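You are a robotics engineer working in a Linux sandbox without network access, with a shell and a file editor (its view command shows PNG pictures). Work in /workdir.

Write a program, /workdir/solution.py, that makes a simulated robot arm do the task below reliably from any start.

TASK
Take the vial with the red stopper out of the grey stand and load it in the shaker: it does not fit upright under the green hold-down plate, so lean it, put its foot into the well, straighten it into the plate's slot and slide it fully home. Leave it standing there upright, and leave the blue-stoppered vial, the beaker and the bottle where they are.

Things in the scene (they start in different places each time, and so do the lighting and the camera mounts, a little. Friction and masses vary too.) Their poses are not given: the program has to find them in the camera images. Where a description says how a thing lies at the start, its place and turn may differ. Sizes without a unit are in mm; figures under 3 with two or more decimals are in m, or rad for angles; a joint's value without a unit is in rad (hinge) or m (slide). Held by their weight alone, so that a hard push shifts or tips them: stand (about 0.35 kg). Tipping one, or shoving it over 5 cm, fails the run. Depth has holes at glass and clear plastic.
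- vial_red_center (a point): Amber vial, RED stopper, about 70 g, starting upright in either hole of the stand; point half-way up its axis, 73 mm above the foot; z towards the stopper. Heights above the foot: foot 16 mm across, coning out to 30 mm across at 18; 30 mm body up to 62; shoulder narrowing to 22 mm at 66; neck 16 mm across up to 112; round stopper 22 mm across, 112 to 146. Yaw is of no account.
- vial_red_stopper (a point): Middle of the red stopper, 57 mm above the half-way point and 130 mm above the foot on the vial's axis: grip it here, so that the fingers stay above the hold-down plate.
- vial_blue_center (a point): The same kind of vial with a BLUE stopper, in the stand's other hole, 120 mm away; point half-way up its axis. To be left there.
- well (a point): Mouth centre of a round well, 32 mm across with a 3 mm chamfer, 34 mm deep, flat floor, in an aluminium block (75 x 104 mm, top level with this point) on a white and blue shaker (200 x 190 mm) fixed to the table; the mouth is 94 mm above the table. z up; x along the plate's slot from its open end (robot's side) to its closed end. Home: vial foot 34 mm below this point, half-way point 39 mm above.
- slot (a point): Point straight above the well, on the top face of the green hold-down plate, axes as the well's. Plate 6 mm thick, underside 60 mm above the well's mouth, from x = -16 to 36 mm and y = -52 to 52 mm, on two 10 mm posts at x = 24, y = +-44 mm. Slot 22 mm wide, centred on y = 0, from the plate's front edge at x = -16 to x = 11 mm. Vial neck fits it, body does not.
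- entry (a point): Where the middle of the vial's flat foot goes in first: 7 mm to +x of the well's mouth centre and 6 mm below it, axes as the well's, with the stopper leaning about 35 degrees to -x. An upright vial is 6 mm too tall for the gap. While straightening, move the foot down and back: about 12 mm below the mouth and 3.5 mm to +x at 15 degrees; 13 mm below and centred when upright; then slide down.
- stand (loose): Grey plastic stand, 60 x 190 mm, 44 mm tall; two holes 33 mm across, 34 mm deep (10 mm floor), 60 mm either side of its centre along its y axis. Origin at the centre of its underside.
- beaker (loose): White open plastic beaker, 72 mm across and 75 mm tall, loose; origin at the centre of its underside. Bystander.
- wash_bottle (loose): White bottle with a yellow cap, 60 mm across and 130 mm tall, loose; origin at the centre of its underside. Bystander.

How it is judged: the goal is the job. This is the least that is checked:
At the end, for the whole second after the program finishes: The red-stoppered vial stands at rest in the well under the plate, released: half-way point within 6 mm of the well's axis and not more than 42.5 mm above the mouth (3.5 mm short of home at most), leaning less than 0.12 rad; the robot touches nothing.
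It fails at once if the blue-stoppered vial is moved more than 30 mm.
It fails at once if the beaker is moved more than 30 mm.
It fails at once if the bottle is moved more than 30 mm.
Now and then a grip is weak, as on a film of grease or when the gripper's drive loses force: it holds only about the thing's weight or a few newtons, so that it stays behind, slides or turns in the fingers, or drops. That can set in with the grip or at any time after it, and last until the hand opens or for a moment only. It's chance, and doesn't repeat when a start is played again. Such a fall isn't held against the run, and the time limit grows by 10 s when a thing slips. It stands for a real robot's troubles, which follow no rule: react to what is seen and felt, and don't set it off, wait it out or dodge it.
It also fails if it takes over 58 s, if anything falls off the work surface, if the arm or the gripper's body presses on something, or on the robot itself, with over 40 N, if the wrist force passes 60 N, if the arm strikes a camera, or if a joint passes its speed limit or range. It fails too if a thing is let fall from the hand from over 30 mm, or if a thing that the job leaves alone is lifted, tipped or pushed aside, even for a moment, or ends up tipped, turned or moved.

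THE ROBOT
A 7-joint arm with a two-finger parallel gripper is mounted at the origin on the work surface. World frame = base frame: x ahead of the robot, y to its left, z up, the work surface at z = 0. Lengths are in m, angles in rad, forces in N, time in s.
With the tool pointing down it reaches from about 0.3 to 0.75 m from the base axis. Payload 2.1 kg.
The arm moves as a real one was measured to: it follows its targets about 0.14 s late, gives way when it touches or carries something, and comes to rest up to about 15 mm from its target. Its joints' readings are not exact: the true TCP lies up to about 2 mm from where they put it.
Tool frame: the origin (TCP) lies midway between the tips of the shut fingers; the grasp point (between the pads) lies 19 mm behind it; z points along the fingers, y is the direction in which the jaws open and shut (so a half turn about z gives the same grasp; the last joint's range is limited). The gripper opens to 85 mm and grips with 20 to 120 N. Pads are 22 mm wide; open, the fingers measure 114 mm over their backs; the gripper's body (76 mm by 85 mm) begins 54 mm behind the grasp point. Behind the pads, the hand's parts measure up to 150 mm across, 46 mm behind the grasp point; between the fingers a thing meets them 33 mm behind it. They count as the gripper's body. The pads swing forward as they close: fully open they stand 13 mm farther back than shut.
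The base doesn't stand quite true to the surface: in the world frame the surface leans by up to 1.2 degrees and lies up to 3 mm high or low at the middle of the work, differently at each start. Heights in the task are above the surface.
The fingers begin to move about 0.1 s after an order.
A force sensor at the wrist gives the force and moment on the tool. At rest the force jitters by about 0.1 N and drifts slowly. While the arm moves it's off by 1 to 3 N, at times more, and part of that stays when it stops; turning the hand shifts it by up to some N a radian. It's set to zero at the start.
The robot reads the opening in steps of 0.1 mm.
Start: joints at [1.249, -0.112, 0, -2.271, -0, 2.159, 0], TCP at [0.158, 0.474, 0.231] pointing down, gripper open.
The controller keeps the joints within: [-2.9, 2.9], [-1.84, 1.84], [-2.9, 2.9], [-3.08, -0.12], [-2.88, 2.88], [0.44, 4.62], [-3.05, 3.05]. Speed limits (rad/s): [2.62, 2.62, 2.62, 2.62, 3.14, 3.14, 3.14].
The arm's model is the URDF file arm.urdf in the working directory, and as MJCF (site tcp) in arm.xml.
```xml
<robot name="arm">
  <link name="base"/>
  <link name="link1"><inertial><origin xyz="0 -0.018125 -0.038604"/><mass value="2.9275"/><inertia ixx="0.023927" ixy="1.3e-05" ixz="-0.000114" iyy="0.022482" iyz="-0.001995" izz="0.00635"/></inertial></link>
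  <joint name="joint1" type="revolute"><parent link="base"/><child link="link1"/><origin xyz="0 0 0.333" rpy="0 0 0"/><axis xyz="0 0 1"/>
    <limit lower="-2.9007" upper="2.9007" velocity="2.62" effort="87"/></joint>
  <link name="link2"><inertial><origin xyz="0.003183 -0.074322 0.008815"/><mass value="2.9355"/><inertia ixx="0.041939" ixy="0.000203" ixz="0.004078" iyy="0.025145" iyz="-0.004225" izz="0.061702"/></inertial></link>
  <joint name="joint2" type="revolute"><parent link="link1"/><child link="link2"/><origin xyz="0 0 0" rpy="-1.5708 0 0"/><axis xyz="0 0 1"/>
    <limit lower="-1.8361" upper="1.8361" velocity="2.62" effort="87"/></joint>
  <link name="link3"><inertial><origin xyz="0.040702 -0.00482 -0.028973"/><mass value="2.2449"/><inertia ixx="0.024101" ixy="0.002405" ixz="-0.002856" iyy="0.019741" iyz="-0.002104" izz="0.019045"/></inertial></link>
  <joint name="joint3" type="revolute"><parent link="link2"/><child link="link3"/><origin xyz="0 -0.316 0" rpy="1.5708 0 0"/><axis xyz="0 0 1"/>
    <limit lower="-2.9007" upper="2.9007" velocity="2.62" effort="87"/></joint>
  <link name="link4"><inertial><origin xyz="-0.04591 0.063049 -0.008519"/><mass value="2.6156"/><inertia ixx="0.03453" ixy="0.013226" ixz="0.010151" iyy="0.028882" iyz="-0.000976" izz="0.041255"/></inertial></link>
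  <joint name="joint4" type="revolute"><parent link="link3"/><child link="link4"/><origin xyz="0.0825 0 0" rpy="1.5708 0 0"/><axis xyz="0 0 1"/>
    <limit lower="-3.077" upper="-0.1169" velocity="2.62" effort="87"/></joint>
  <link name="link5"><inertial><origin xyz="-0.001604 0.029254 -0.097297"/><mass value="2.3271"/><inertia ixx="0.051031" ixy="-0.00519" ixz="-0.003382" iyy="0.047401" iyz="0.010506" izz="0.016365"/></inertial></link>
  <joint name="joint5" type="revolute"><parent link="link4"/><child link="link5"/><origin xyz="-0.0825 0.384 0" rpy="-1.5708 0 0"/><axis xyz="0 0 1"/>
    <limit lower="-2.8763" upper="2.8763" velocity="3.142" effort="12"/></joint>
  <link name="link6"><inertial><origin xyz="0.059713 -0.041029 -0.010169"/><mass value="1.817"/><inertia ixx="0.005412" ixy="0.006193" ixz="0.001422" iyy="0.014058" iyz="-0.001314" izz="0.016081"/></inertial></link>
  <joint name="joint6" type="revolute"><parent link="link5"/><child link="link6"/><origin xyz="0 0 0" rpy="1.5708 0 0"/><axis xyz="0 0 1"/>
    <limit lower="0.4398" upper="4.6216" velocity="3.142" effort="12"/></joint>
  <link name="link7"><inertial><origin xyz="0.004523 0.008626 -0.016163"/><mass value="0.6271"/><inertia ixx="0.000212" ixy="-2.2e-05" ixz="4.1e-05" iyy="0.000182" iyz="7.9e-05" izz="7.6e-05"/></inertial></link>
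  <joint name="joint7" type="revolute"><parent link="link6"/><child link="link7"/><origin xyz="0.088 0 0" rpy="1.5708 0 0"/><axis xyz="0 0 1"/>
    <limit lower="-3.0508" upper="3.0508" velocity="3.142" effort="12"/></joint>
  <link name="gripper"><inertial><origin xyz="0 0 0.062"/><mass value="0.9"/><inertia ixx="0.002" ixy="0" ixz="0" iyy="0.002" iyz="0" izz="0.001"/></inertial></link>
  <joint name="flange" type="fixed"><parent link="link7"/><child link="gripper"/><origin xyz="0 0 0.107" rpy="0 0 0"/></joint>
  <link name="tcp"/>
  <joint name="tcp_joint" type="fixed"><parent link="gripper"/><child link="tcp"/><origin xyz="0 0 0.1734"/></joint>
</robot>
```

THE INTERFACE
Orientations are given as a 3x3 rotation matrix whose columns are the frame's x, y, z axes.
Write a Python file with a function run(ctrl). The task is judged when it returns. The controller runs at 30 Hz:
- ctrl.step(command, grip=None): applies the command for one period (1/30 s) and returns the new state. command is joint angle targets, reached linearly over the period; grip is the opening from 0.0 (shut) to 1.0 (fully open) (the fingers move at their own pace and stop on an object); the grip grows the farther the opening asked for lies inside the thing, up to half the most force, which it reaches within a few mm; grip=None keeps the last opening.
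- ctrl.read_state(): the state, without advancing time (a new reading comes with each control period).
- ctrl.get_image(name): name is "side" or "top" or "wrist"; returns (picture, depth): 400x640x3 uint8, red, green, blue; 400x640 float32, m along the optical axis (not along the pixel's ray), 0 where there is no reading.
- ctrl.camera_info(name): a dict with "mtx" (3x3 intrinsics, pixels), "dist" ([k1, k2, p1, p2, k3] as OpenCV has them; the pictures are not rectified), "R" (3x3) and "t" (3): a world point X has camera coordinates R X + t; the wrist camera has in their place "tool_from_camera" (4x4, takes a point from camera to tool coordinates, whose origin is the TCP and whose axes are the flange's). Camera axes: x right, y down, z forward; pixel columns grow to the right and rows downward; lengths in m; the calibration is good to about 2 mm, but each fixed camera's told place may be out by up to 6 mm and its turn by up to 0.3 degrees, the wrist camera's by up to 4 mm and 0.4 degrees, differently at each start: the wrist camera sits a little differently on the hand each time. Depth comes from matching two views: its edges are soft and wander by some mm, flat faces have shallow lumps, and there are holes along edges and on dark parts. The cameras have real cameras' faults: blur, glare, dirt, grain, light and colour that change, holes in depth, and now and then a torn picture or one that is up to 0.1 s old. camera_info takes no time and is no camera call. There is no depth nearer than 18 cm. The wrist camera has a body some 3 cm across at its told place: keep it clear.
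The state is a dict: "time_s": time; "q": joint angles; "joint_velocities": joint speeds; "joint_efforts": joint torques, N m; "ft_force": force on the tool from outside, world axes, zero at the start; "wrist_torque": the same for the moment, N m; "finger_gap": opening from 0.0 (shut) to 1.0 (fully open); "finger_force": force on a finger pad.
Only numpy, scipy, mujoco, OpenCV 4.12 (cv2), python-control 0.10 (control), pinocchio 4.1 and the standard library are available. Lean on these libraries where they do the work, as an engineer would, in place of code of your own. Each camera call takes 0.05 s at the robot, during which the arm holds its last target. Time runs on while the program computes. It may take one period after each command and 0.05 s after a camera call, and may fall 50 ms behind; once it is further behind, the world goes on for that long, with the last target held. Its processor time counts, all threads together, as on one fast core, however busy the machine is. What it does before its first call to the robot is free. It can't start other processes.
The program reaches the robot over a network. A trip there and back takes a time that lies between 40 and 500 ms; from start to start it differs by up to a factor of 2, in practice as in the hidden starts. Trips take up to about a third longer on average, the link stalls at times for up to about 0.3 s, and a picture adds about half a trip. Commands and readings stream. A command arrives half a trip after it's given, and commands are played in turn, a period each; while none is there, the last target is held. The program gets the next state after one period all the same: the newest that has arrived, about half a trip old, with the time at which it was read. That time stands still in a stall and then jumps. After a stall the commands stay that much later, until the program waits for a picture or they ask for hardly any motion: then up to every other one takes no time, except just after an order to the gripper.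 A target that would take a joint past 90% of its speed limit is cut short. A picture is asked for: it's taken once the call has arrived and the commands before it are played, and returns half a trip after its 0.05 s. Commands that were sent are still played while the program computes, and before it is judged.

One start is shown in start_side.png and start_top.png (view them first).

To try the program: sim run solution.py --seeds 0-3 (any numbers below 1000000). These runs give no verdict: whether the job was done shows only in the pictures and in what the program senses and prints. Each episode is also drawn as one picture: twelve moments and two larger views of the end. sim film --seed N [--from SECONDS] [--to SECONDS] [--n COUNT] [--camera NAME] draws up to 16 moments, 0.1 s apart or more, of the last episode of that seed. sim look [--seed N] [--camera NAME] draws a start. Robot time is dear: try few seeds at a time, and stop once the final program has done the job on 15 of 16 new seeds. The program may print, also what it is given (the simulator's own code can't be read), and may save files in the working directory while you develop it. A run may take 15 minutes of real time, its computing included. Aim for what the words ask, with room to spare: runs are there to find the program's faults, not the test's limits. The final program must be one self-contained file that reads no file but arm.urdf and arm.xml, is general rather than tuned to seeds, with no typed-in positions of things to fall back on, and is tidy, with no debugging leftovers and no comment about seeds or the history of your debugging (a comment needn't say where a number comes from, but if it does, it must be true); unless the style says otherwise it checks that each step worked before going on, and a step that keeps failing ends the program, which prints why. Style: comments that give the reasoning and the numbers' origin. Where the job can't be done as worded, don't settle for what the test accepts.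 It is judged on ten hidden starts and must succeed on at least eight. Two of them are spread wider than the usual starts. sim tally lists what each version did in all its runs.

View /workdir/start_side.png

View /workdir/start_top.png

```bash
cd /workdir; ls -la; cat arm.xml; sim --help; nproc; python -V
```

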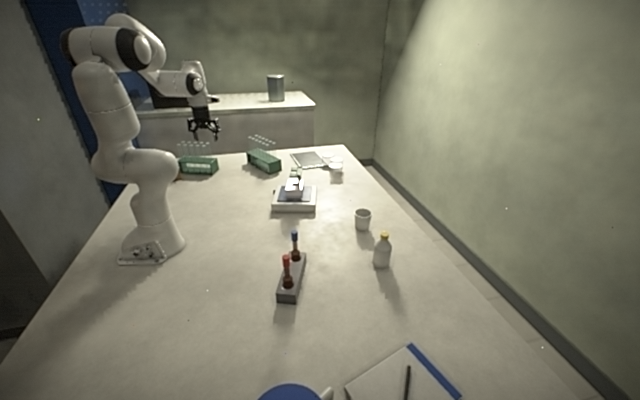

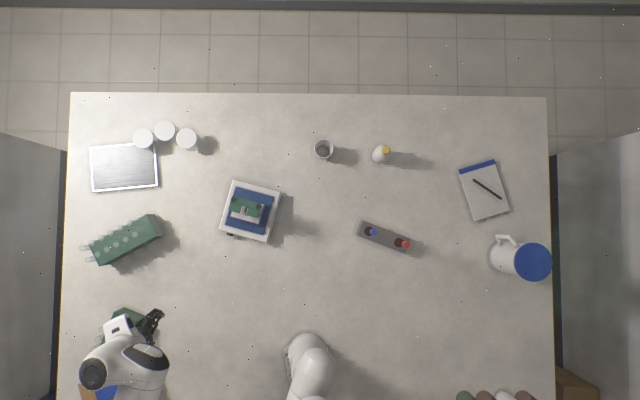

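```text
total 548
drwxr-xr-x  3 agent agent   4096 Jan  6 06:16 .
drwxr-xr-x 23 root  root    4096 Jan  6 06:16 ..
-rw-r--r--  1 agent agent   3548 Jan  1  1970 arm.urdf
-rw-r--r--  1 agent agent   2514 Jan  1  1970 arm.xml
drwxr-xr-x  2 agent agent   4096 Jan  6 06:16 pics
-rw-r--r--  1 agent agent 266544 Jan  1  1970 start_side.png
-rw-r--r--  1 agent agent 270080 Jan  1  1970 start_top.png
<mujoco model="arm">
  <compiler angle="radian" eulerseq="XYZ"/>
  <worldbody>
    <body name="link1" pos="0 0 0.333" euler="0 0 0">
      <joint name="joint1" axis="0 0 1" range="-2.9007 2.9007" armature="0.258"/>
      <inertial pos="0 -0.018125 -0.038604" mass="2.9275" fullinertia="0.023927 0.022482 0.00635 1.3e-05 -0.000114 -0.001995"/>
      <body name="link2" pos="0 0 0" euler="-1.5708 0 0">
        <joint name="joint2" axis="0 0 1" range="-1.8361 1.8361" armature="0.307"/>
        <inertial pos="0.003183 -0.074322 0.008815" mass="2.9355" fullinertia="0.041939 0.025145 0.061702 0.000203 0.004078 -0.004225"/>
        <body name="link3" pos="0 -0.316 0" euler="1.5708 0 0">
          <joint name="joint3" axis="0 0 1" range="-2.9007 2.9007" armature="0.185"/>
          <inertial pos="0.040702 -0.00482 -0.028973" mass="2.2449" fullinertia="0.024101 0.019741 0.019045 0.002405 -0.002856 -0.002104"/>
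          <body name="link4" pos="0.0825 0 0" euler="1.5708 0 0">
            <joint name="joint4" axis="0 0 1" range="-3.077 -0.1169" armature="0.19"/>
            <inertial pos="-0.04591 0.063049 -0.008519" mass="2.6156" fullinertia="0.03453 0.028882 0.041255 0.013226 0.010151 -0.000976"/>
            <body name="link5" pos="-0.0825 0.384 0" euler="-1.5708 0 0">
              <joint name="joint5" axis="0 0 1" range="-2.8763 2.8763" armature="0.03"/>
              <inertial pos="-0.001604 0.029254 -0.097297" mass="2.3271" fullinertia="0.051031 0.047401 0.016365 -0.00519 -0.003382 0.010506"/>
              <body name="link6" pos="0 0 0" euler="1.5708 0 0">
                <joint name="joint6" axis="0 0 1" range="0.4398 4.6216" armature="0.056"/>
                <inertial pos="0.059713 -0.041029 -0.010169" mass="1.817" fullinertia="0.005412 0.014058 0.016081 0.006193 0.001422 -0.001314"/>
                <body name="link7" pos="0.088 0 0" euler="1.5708 0 0">
                  <joint name="joint7" axis="0 0 1" range="-3.0508 3.0508" armature="0.037"/>
                  <inertial pos="0.004523 0.008626 -0.016163" mass="0.6271" fullinertia="0.000212 0.000182 7.6e-05 -2.2e-05 4.1e-05 7.9e-05"/>
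                  <body name="gripper" pos="0 0 0.107" euler="0 0 0">
                    <inertial pos="0 0 0.062" mass="0.9" diaginertia="0.002 0.002 0.001"/>
                    <site name="tcp" pos="0 0 0.1734"/>
                  </body>
                </body>
              </body>
            </body>
          </body>
        </body>
      </body>
    </body>
  </worldbody>
</mujoco>usage: sim [-h] {run,look,film,tally} ...

positional arguments:
  {run,look,film,tally}

options:
  -h, --help            show this help message and exit
4
Python 3.13.15
```

```bash
cd /workdir; for c in run look film tally; do sim $c --help; done; ls pics; sim look --seed 1 --camera wrist; for s in 1 2 3 4 5 6; do sim look --seed $s --camera top; done; ls pics
```

```text
usage: sim run [-h] [--seeds SEEDS] [--film] program

positional arguments:
  program

options:
  -h, --help     show this help message and exit
  --seeds SEEDS
  --film
usage: sim look [-h] [--seed SEED] [--camera CAMERA]

options:
  -h, --help       show this help message and exit
  --seed SEED
  --camera CAMERA
usage: sim film [-h] [--seed SEED] [--from START] [--to STOP] [--n N]
                [--camera CAMERA]

options:
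  -h, --help       show this help message and exit
  --seed SEED
  --from START
  --to STOP
  --n N
  --camera CAMERA
usage: sim tally [-h] [program]

positional arguments:
  program

options:
  -h, --help  show this help message and exit
picture: /workdir/pics/look_1.png
picture: /workdir/pics/look_2.png
picture: /workdir/pics/look_3.png
picture: /workdir/pics/look_4.png
picture: /workdir/pics/look_5.png
picture: /workdir/pics/look_6.png
picture: /workdir/pics/look_7.png
look_1.png
look_2.png
look_3.png
look_4.png
look_5.png
look_6.png
look_7.png
```

```bash
cd /workdir; python -c "
import cv2,numpy as np
im=[cv2.imread(f'pics/look_{i}.png') for i in range(1,8)]
print([i.shape for i in im])
im.append(im[0]*0)
cv2.imwrite('m.png',np.vstack([np.hstack(im[i:i+2]) for i in range(0,8,2)]))"
```

View /workdir/m.png

```text
[(400, 640, 3), (400, 640, 3), (400, 640, 3), (400, 640, 3), (400, 640, 3), (400, 640, 3), (400, 640, 3)]
```

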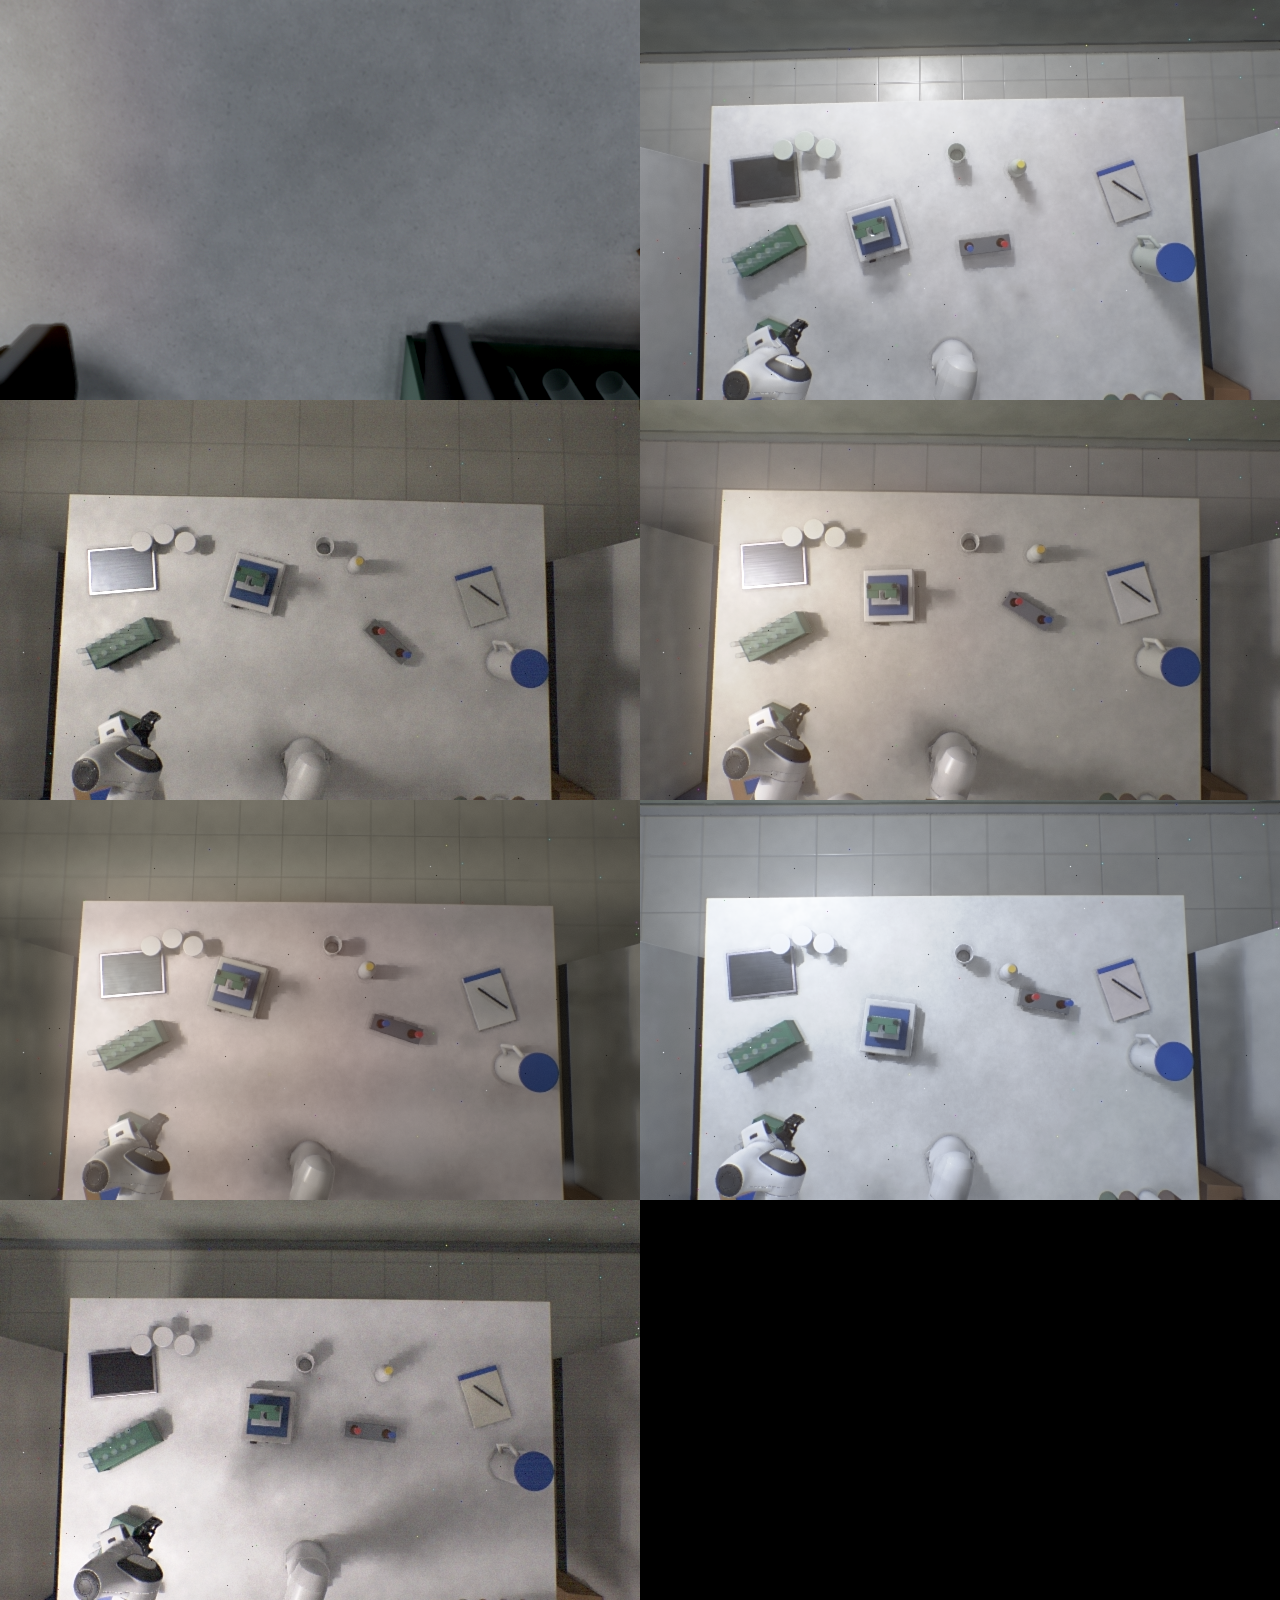

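```bash
cd /workdir; mkdir -p data; cat > probe.py <<'E'
import numpy as np, mujoco, pickle, time
from scipy.spatial.transform import Rotation as Ro
m=mujoco.MjModel.from_xml_path('arm.xml'); d=mujoco.MjData(m)
def fk(q):
    d.qpos[:]=q; mujoco.mj_kinematics(m,d); mujoco.mj_comPos(m,d)
    return d.site_xpos[0].copy(), d.site_xmat[0].reshape(3,3).copy()
def ik(p,R,q):
    q=q.copy()
    for i in range(100):
        a,B=fk(q); e=np.r_[p-a,Ro.from_matrix(R@B.T).as_rotvec()]
        J=np.zeros((6,7)); mujoco.mj_jacSite(m,d,J[:3],J[3:],0)
        Ji=np.linalg.pinv(J); dq=Ji@e; n=np.zeros(7); n[2]=-q[2]
        dq+=(np.eye(7)-Ji@J)@n*.5
        q+=dq*min(1,.3/np.abs(dq).max())
    return q
def run(c):
    out={'info':{n:c.camera_info(n) for n in('top','side','wrist')},'log':[],'pics':[]}
    s=c.read_state(); q=np.array(s['q'])
    print(out['info'],s,fk(q))
    for n in('top','side','wrist'):
        out[n]=c.get_image(n); print(c.read_state()['time_s'])
    def go(q1,T,g=None,hold=1.0):
        nonlocal q
        N=int(T*30)
        for i in range(1,N+1+int(hold*30)):
            u=min(1,i/N); u=u**3*(10-15*u+6*u*u); cmd=q+(q1-q)*u
            out['log'].append((cmd,c.step(cmd,g)))
        q=q1
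    def snap():
        im=c.get_image('wrist'); out['pics'].append((im,c.read_state()))
    D=np.diag([1.,-1,-1])
    tc=np.array(out['info']['wrist']['tool_from_camera'])
    if tc[0,3]<0: D=D  # look later
    go(ik(np.array([.45,.2,.30]),D,q),2.0); snap()
    go(q,.1,0.25,.8); snap()
    go(ik(np.array([.42,-.2,.28]),D,q),2.0,1.0); snap()
    pickle.dump(out,open(f'data/probe_{int(time.time()*1000)}.pkl','wb'))
E
sim run probe.py --seeds 1-2
```

```text
seed 1: ran (9.01 s)
  peaks (forces smoothed over 0.04 s; joint_speed as a share of its limit): {'wrist_N': 1.12, 'joint_speed': 0.31}
  printed:
    {'top': {'mtx': array([[361.75833333,   0.        , 316.23333333],
           [  0.        , 361.30833333, 201.15      ],
           [  0.        ,   0.        ,   1.        ]]), 'dist': array([-0.05518,  0.06231, -0.00017,  0.00153, -0.02112]), 'R': array([[-2.01842542e-02, -9.99795657e-01, -1.11318947e-03],
           [-9.98229886e-01,  2.02149201e-02, -5.59325666e-02],
           [ 5.59436402e-02, -1.77381398e-05, -9.98433928e-01]]), 't': array([-0.00671904,  0.58883487,  1.36502174])}, 'side': {'mtx': array([[291.41111111,   0.        , 320.62222222],
           [  0.        , 291.23333333, 203.58888889],
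           [  0.        ,   0.        ,   1.        ]]), 'dist': array([0., 0., 0., 0., 0.]), 'R': array([[ 0.96849668, -0.24577097, -0.04013504],
           [-0.15900233, -0.48625807, -0.85922718],
           [ 0.19165711,  0.83854024, -0.51001748]]), 't': array([-0.569622  ,  0.18002655,  1.10871491])}, 'wrist': {'mtx': array([[605.4,   0. , 328. ],
           [  0. , 605.4, 205. ],
           [  0. ,   0. ,   1. ]]), 'dist': array([0.0334, 0.    , 0.    , 0.    , 0.    ]), 'tool_from_camera': array([[-1.24882866e-03,  9.52955616e-01,  3.03107298e-01,
            -7.82944797e-02],
           [-9.99999171e-01, -1.28540241e-03, -7.88373552e-05,
            -1.71530816e-02],
           [ 3.14486350e-04, -3.03107145e-01,  9.52956431e-01,
            -1.41662033e-01],
           [ 0.00000000e+00,  0.00000000e+00,  0.00000000e+00,
             1.00000000e+00]])}} {'time_s': 0.0, 'q': array([ 1.24900076e+00, -1.11806458e-01,  1.16040063e-06, -2.27165901e+00,
            1.49690012e-06,  2.15905125e+00, -2.39297890e-06]), 'joint_velocities': array([-2.39791130e-03, -5.41845535e-05,  3.06843843e-03,  2.37959407e-03,
            1.64089487e-03,  2.10929937e-03,  1.50350135e-03]), 'joint_efforts': array([ -0.43116236, -26.54426837,  -0.5537008 ,  23.0961292 ,
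             0.66989316,   2.46572839,  -0.06454305]), 'ft_force': array([0., 0., 0.]), 'wrist_torque': array([ 0.00627648, -0.01436029,  0.00424864]), 'finger_force': 0.0, 'finger_gap': 1.0002576112412178} (array([0.15801055, 0.47397624, 0.23101585]), array([[ 3.16267011e-01,  9.48670179e-01, -2.61411932e-04],
           [ 9.48669877e-01, -3.16267119e-01, -7.57511878e-04],
           [-8.01304928e-04, -8.41760726e-06, -9.99999679e-01]]))
    0.1083
    0.2333
    0.3667
seed 2: ran (8.98 s)
  peaks (forces smoothed over 0.04 s; joint_speed as a share of its limit): {'wrist_N': 1.12, 'joint_speed': 0.31}
  printed:
    {'top': {'mtx': array([[361.75833333,   0.        , 316.23333333],
           [  0.        , 361.30833333, 201.15      ],
           [  0.        ,   0.        ,   1.        ]]), 'dist': array([-0.05518,  0.06231, -0.00017,  0.00153, -0.02112]), 'R': array([[ 0.01455575, -0.99984864,  0.0095305 ],
           [-0.99727275, -0.01520666, -0.07222063],
           [ 0.07235463, -0.00845328, -0.99734315]]), 't': array([-0.04312471,  0.59404045,  1.35950616])}, 'side': {'mtx': array([[291.41111111,   0.        , 320.62222222],
           [  0.        , 291.23333333, 203.58888889],
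           [  0.        ,   0.        ,   1.        ]]), 'dist': array([0., 0., 0., 0., 0.]), 'R': array([[ 0.96956752, -0.24454661,  0.0116524 ],
           [-0.11555906, -0.49908502, -0.85881327],
           [ 0.21583541,  0.83133092, -0.51215621]]), 't': array([-0.58939293,  0.14796432,  1.10486959])}, 'wrist': {'mtx': array([[605.4,   0. , 328. ],
           [  0. , 605.4, 205. ],
           [  0. ,   0. ,   1. ]]), 'dist': array([0.0334, 0.    , 0.    , 0.    , 0.    ]), 'tool_from_camera': array([[-1.24882866e-03,  9.52955616e-01,  3.03107298e-01,
            -7.82967866e-02],
           [-9.99999171e-01, -1.28540241e-03, -7.88373552e-05,
            -1.71463156e-02],
           [ 3.14486350e-04, -3.03107145e-01,  9.52956431e-01,
            -1.41656845e-01],
           [ 0.00000000e+00,  0.00000000e+00,  0.00000000e+00,
             1.00000000e+00]])}} {'time_s': 0.0, 'q': array([ 1.24900808e+00, -1.11800896e-01,  4.52191887e-06, -2.27164737e+00,
           -4.52001028e-06,  2.15906036e+00,  1.52714081e-06]), 'joint_velocities': array([ 0.00180914,  0.00107105,  0.00164458, -0.00210702,  0.00134641,
            0.00103746,  0.00022565]), 'joint_efforts': array([ -0.0377216 , -27.09035695,  -0.12778598,  22.90687073,
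             0.6599735 ,   2.42036527,  -0.07344313]), 'ft_force': array([0., 0., 0.]), 'wrist_torque': array([ 0.00158071,  0.00824666, -0.00449144]), 'finger_force': 0.0, 'finger_gap': 1.0002576112412178} (array([0.15800878, 0.47398414, 0.23101914]), array([[ 3.16257456e-01,  9.48673367e-01, -2.51495999e-04],
           [ 9.48673075e-01, -3.16257556e-01, -7.44807383e-04],
           [-7.86116438e-04, -3.03659395e-06, -9.99999691e-01]]))
    0.1
    0.225
    0.3583
seed 1 drawn, picture: /workdir/pics/film_2_1.png
seed 2 drawn, picture: /workdir/pics/film_2_2.png
2 run
```

```bash
cd /workdir; cat > v.py <<'E'
import pickle,glob,cv2,numpy as np
from probe import fk
np.set_printoptions(precision=4,suppress=True,linewidth=160)
rows=[]
for f in sorted(glob.glob('data/probe*')):
    o=pickle.load(open(f,'rb'))
    for k in (0,1,2):
        (im,d),s=o['pics'][k]
        if k==1 and rows and len(rows)>3: continue
        rows.append(np.hstack([im[...,::-1],cv2.applyColorMap(np.clip((d-.18)/.35*255,0,255).astype('u1'),cv2.COLORMAP_TURBO)]))
    for i,(c,s) in enumerate(o['log']):
        if i%6==0 and len(rows)<4: print(i,round(s['time_s'],3),(fk(s['q'])[0]-fk(c)[0])*1e3,(s['q']-c)*1e3,s['ft_force'],s['wrist_torque'],round(s['finger_gap'],3))
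cv2.imwrite('m.png',np.vstack(rows))
E
python v.py
```

View /workdir/m.png

View /workdir/pics/film_2_1.png

```text
0 0.392 [-0.0137  0.0036 -0.0012] [ 0.0317 -0.0012 -0.0036 -0.0045  0.0001  0.003  -0.0195] [0.0669 0.0019 0.0686] [ 0.0029 -0.01   -0.0019] 1.0
6 0.583 [-5.1912  1.7812 -0.9016] [10.9852  1.104  -0.0015 -1.2204  0.0035  2.3118 -5.5395] [0.0518 0.0174 0.0301] [-0.0087 -0.0033  0.0063] 1.0
12 0.792 [-23.494    8.8667  -4.8846] [ 50.385    5.9691  -0.1184  -6.6155   0.0033  12.5249 -29.5419] [-0.9308 -0.1318  0.3453] [0.0344 0.079  0.0115] 1.0
18 0.992 [-43.0832  20.1893 -12.6826] [ 96.8363  15.4983  -1.5828 -17.1326   0.0024  32.5425 -57.9856] [-0.7337  0.6701  0.4758] [ 0.0378  0.0858 -0.0003] 1.0
24 1.192 [-53.9373  35.5528 -20.5882] [133.8325  28.7623  -4.694  -23.6638   0.0159  52.5711 -82.9384] [-1.7016 -0.5177  0.345 ] [0.0587 0.0485 0.0028] 1.0
30 1.392 [-52.1647  49.6595 -23.3632] [ 151.6489   38.2404   -7.9988  -20.0692    0.0126   57.1545 -100.1411] [ 0.1429 -0.5779 -1.5295] [0.0691 0.0017 0.0104] 1.0
36 1.592 [-40.086   54.8974 -22.3271] [ 145.9828   39.3195  -10.5761  -16.0857    0.0023   54.4828 -105.35  ] [ 0.4774  1.8471 -0.0299] [ 0.071  -0.0593 -0.0126] 1.0
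42 1.792 [-24.0943  48.0597 -19.5488] [118.5269  35.6201 -11.6073 -12.8833   0.012   47.9566 -97.0397] [ 0.0516 -0.7198 -0.531 ] [ 0.0404 -0.0769 -0.0211] 1.0
48 1.992 [ -9.9975  31.6353 -15.7853] [ 77.1751  29.589  -11.7551  -9.608    0.0106  38.8787 -77.4728] [-1.0462 -0.386  -0.603 ] [-0.0149 -0.0762 -0.0036] 1.0
54 2.192 [ -0.3026  12.5919 -11.9028] [ 34.7266  23.1328 -11.7534  -6.4621   0.0153  29.5665 -52.8329] [-0.2723 -0.4467  0.2788] [-0.0147 -0.0613 -0.0179] 1.0
60 2.392 [ 4.3526  0.7333 -9.5361] [  9.1825  19.0942 -11.7515  -4.6266   0.0026  23.8235 -32.5111] [-0.4304 -0.9176  0.0838] [ 0.0209 -0.0389 -0.0109] 1.0
66 2.592 [ 4.5856 -0.2184 -9.372 ] [  7.2012  18.7138 -11.7118  -4.5317   0.0013  23.0332 -23.2366] [-0.5262 -0.225  -0.3713] [ 0.0649 -0.0254 -0.0009] 1.0
72 2.792 [ 4.5639 -0.2244 -9.3782] [  7.2052  18.7123 -11.7137  -4.5314   0.011   22.953  -21.5023] [-0.3763 -0.287  -0.2661] [ 0.0595 -0.0185 -0.0091] 1.0
78 2.992 [ 4.5586 -0.2237 -9.3792] [  7.2102  18.7124 -11.7101  -4.5302   0.0041  22.9352 -21.2397] [-0.2757 -0.4401 -0.1534] [ 0.0636 -0.024  -0.0169] 1.0
84 3.192 [ 4.5596 -0.225  -9.3813] [  7.2102  18.7154 -11.7145  -4.5325   0.0069  22.9403 -21.2151] [-0.4522 -0.3033 -0.2072] [ 0.06   -0.023  -0.0129] 1.0
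90 3.525 [ 4.5598 -0.2221 -9.3775] [  7.2078  18.711  -11.7084  -4.5288   0.0108  22.9395 -21.2028] [-0.3754 -0.4329 -0.4234] [ 0.0754 -0.0331 -0.0107] 1.0
96 3.725 [ 4.5504 -0.2279 -9.3798] [  7.2032  18.7074 -11.706   -4.5304   0.0088  22.9019 -21.2003] [-0.5273 -0.3888 -0.0202] [ 0.0461 -0.0327 -0.0016] 0.897
102 3.925 [ 4.5414 -0.2261 -9.3856] [  7.2121  18.716  -11.7056  -4.5286   0.0118  22.8743 -21.1991] [-0.3869 -0.3616 -0.0579] [ 0.0668 -0.0353 -0.0094] 0.559
108 4.125 [ 4.5404 -0.2317 -9.3847] [  7.2092  18.7095 -11.7109  -4.5318   0.0083  22.8659 -21.1905] [-0.4094 -0.5535 -0.131 ] [ 0.0697 -0.0316 -0.0258] 0.25
114 4.325 [ 4.5383 -0.2269 -9.389 ] [  7.2164  18.7176 -11.7056  -4.5331   0.0043  22.8691 -21.1995] [-0.3969 -0.4701 -0.2224] [ 0.052  -0.0428 -0.0106] 0.25
120 4.658 [ 4.1465  0.8358 -9.3337] [  9.5117  18.8939 -11.7104  -4.2066   0.0156  22.7293 -18.8847] [-0.3257 -0.3661  0.0273] [ 0.0747 -0.0331  0.0059] 0.25
126 4.858 [-0.3265 13.6051 -8.6934] [ 36.973   21.1413 -11.7116  -0.1816   0.0041  20.9454   9.4263] [-0.2136 -0.0059 -0.1545] [ 0.0928 -0.0092 -0.0013] 0.536
132 5.058 [-6.2133 37.9373 -7.0447] [ 87.9989  27.0992 -11.7241  10.4123   0.0106  15.9988  77.4097] [-1.2162  0.4142 -0.4194] [0.1464 0.0005 0.0019] 0.874
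138 5.258 [-4.4567 60.4199 -4.3541] [132.8608  36.7222 -11.7074  27.5423   0.0087   7.9851 127.9661] [0.0058 0.849  0.471 ] [ 0.1435 -0.0331 -0.0158] 1.0
144 5.458 [ 6.0019 72.8945 -2.4422] [158.5334  48.6922 -11.7149  45.6366   0.0092  -1.5616 155.1904] [-0.6688 -0.3087 -0.1453] [ 0.1158 -0.0662 -0.0146] 1.0
150 5.658 [17.9763 72.1878 -2.6869] [162.4089  57.4011 -11.7071  55.6382   0.0022 -11.5616 160.3603] [-0.4031 -0.4004 -1.111 ] [ 0.0852 -0.1038 -0.0088] 1.0
156 5.858 [25.192  59.3342 -2.7271] [143.6008  58.6028 -11.7838  57.9459   0.0046 -20.517  142.923 ] [-0.6186 -2.5513  0.0822] [ 0.0276 -0.0885 -0.0036] 1.0
162 6.058 [24.451  39.3021 -2.8827] [106.5005  54.1119 -11.7958  53.0475   0.0012 -23.0676 107.1613] [-1.1049 -1.4809  1.188 ] [-0.0156 -0.0734  0.0158] 1.0
168 6.25 [17.5632 19.8694 -3.6987] [ 64.759   47.6171 -11.8083  43.9252   0.0043 -20.3444  66.2765] [-0.9928 -2.0996  0.1384] [-0.0439 -0.0385 -0.0023] 1.0
174 6.45 [ 8.281   3.4143 -4.6567] [ 25.2737  40.8657 -11.7986  34.2836   0.0133 -16.9611  26.952 ] [-0.7218 -1.144   0.3602] [-0.033  -0.0236 -0.0007] 1.0
180 6.658 [ 4.7316 -1.4639 -5.0198] [ 12.6662  37.2005 -11.7811  29.4426   0.0048 -15.2157  13.4238] [-0.6609 -0.3908  0.0042] [ 0.0541 -0.036  -0.012 ] 1.0
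186 6.858 [ 4.7728 -1.0907 -5.0601] [ 12.6724  36.715  -10.9909  28.7971   0.0017 -14.8709  13.4145] [-0.3451 -0.2812  0.0657] [ 0.049  -0.0596 -0.0158] 1.0
192 7.058 [ 4.7937 -1.0711 -5.0651] [ 12.6638  36.7278 -10.9238  28.7904   0.0059 -14.8222  13.4088] [-0.2643 -0.2867  0.0456] [ 0.0408 -0.0422 -0.0158] 1.0
198 7.258 [ 4.7974 -1.0682 -5.0633] [ 12.6702  36.7269 -10.9216  28.7927   0.0068 -14.8181  13.411 ] [-0.3961 -0.3902 -0.0629] [ 0.0593 -0.0483 -0.0135] 1.0
204 7.458 [ 4.7957 -1.0668 -5.0634] [ 12.6708  36.7245 -10.9213  28.791    0.0072 -14.8238  13.4032] [-0.3941 -0.136   0.063 ] [ 0.0603 -0.0467 -0.0093] 1.0
```

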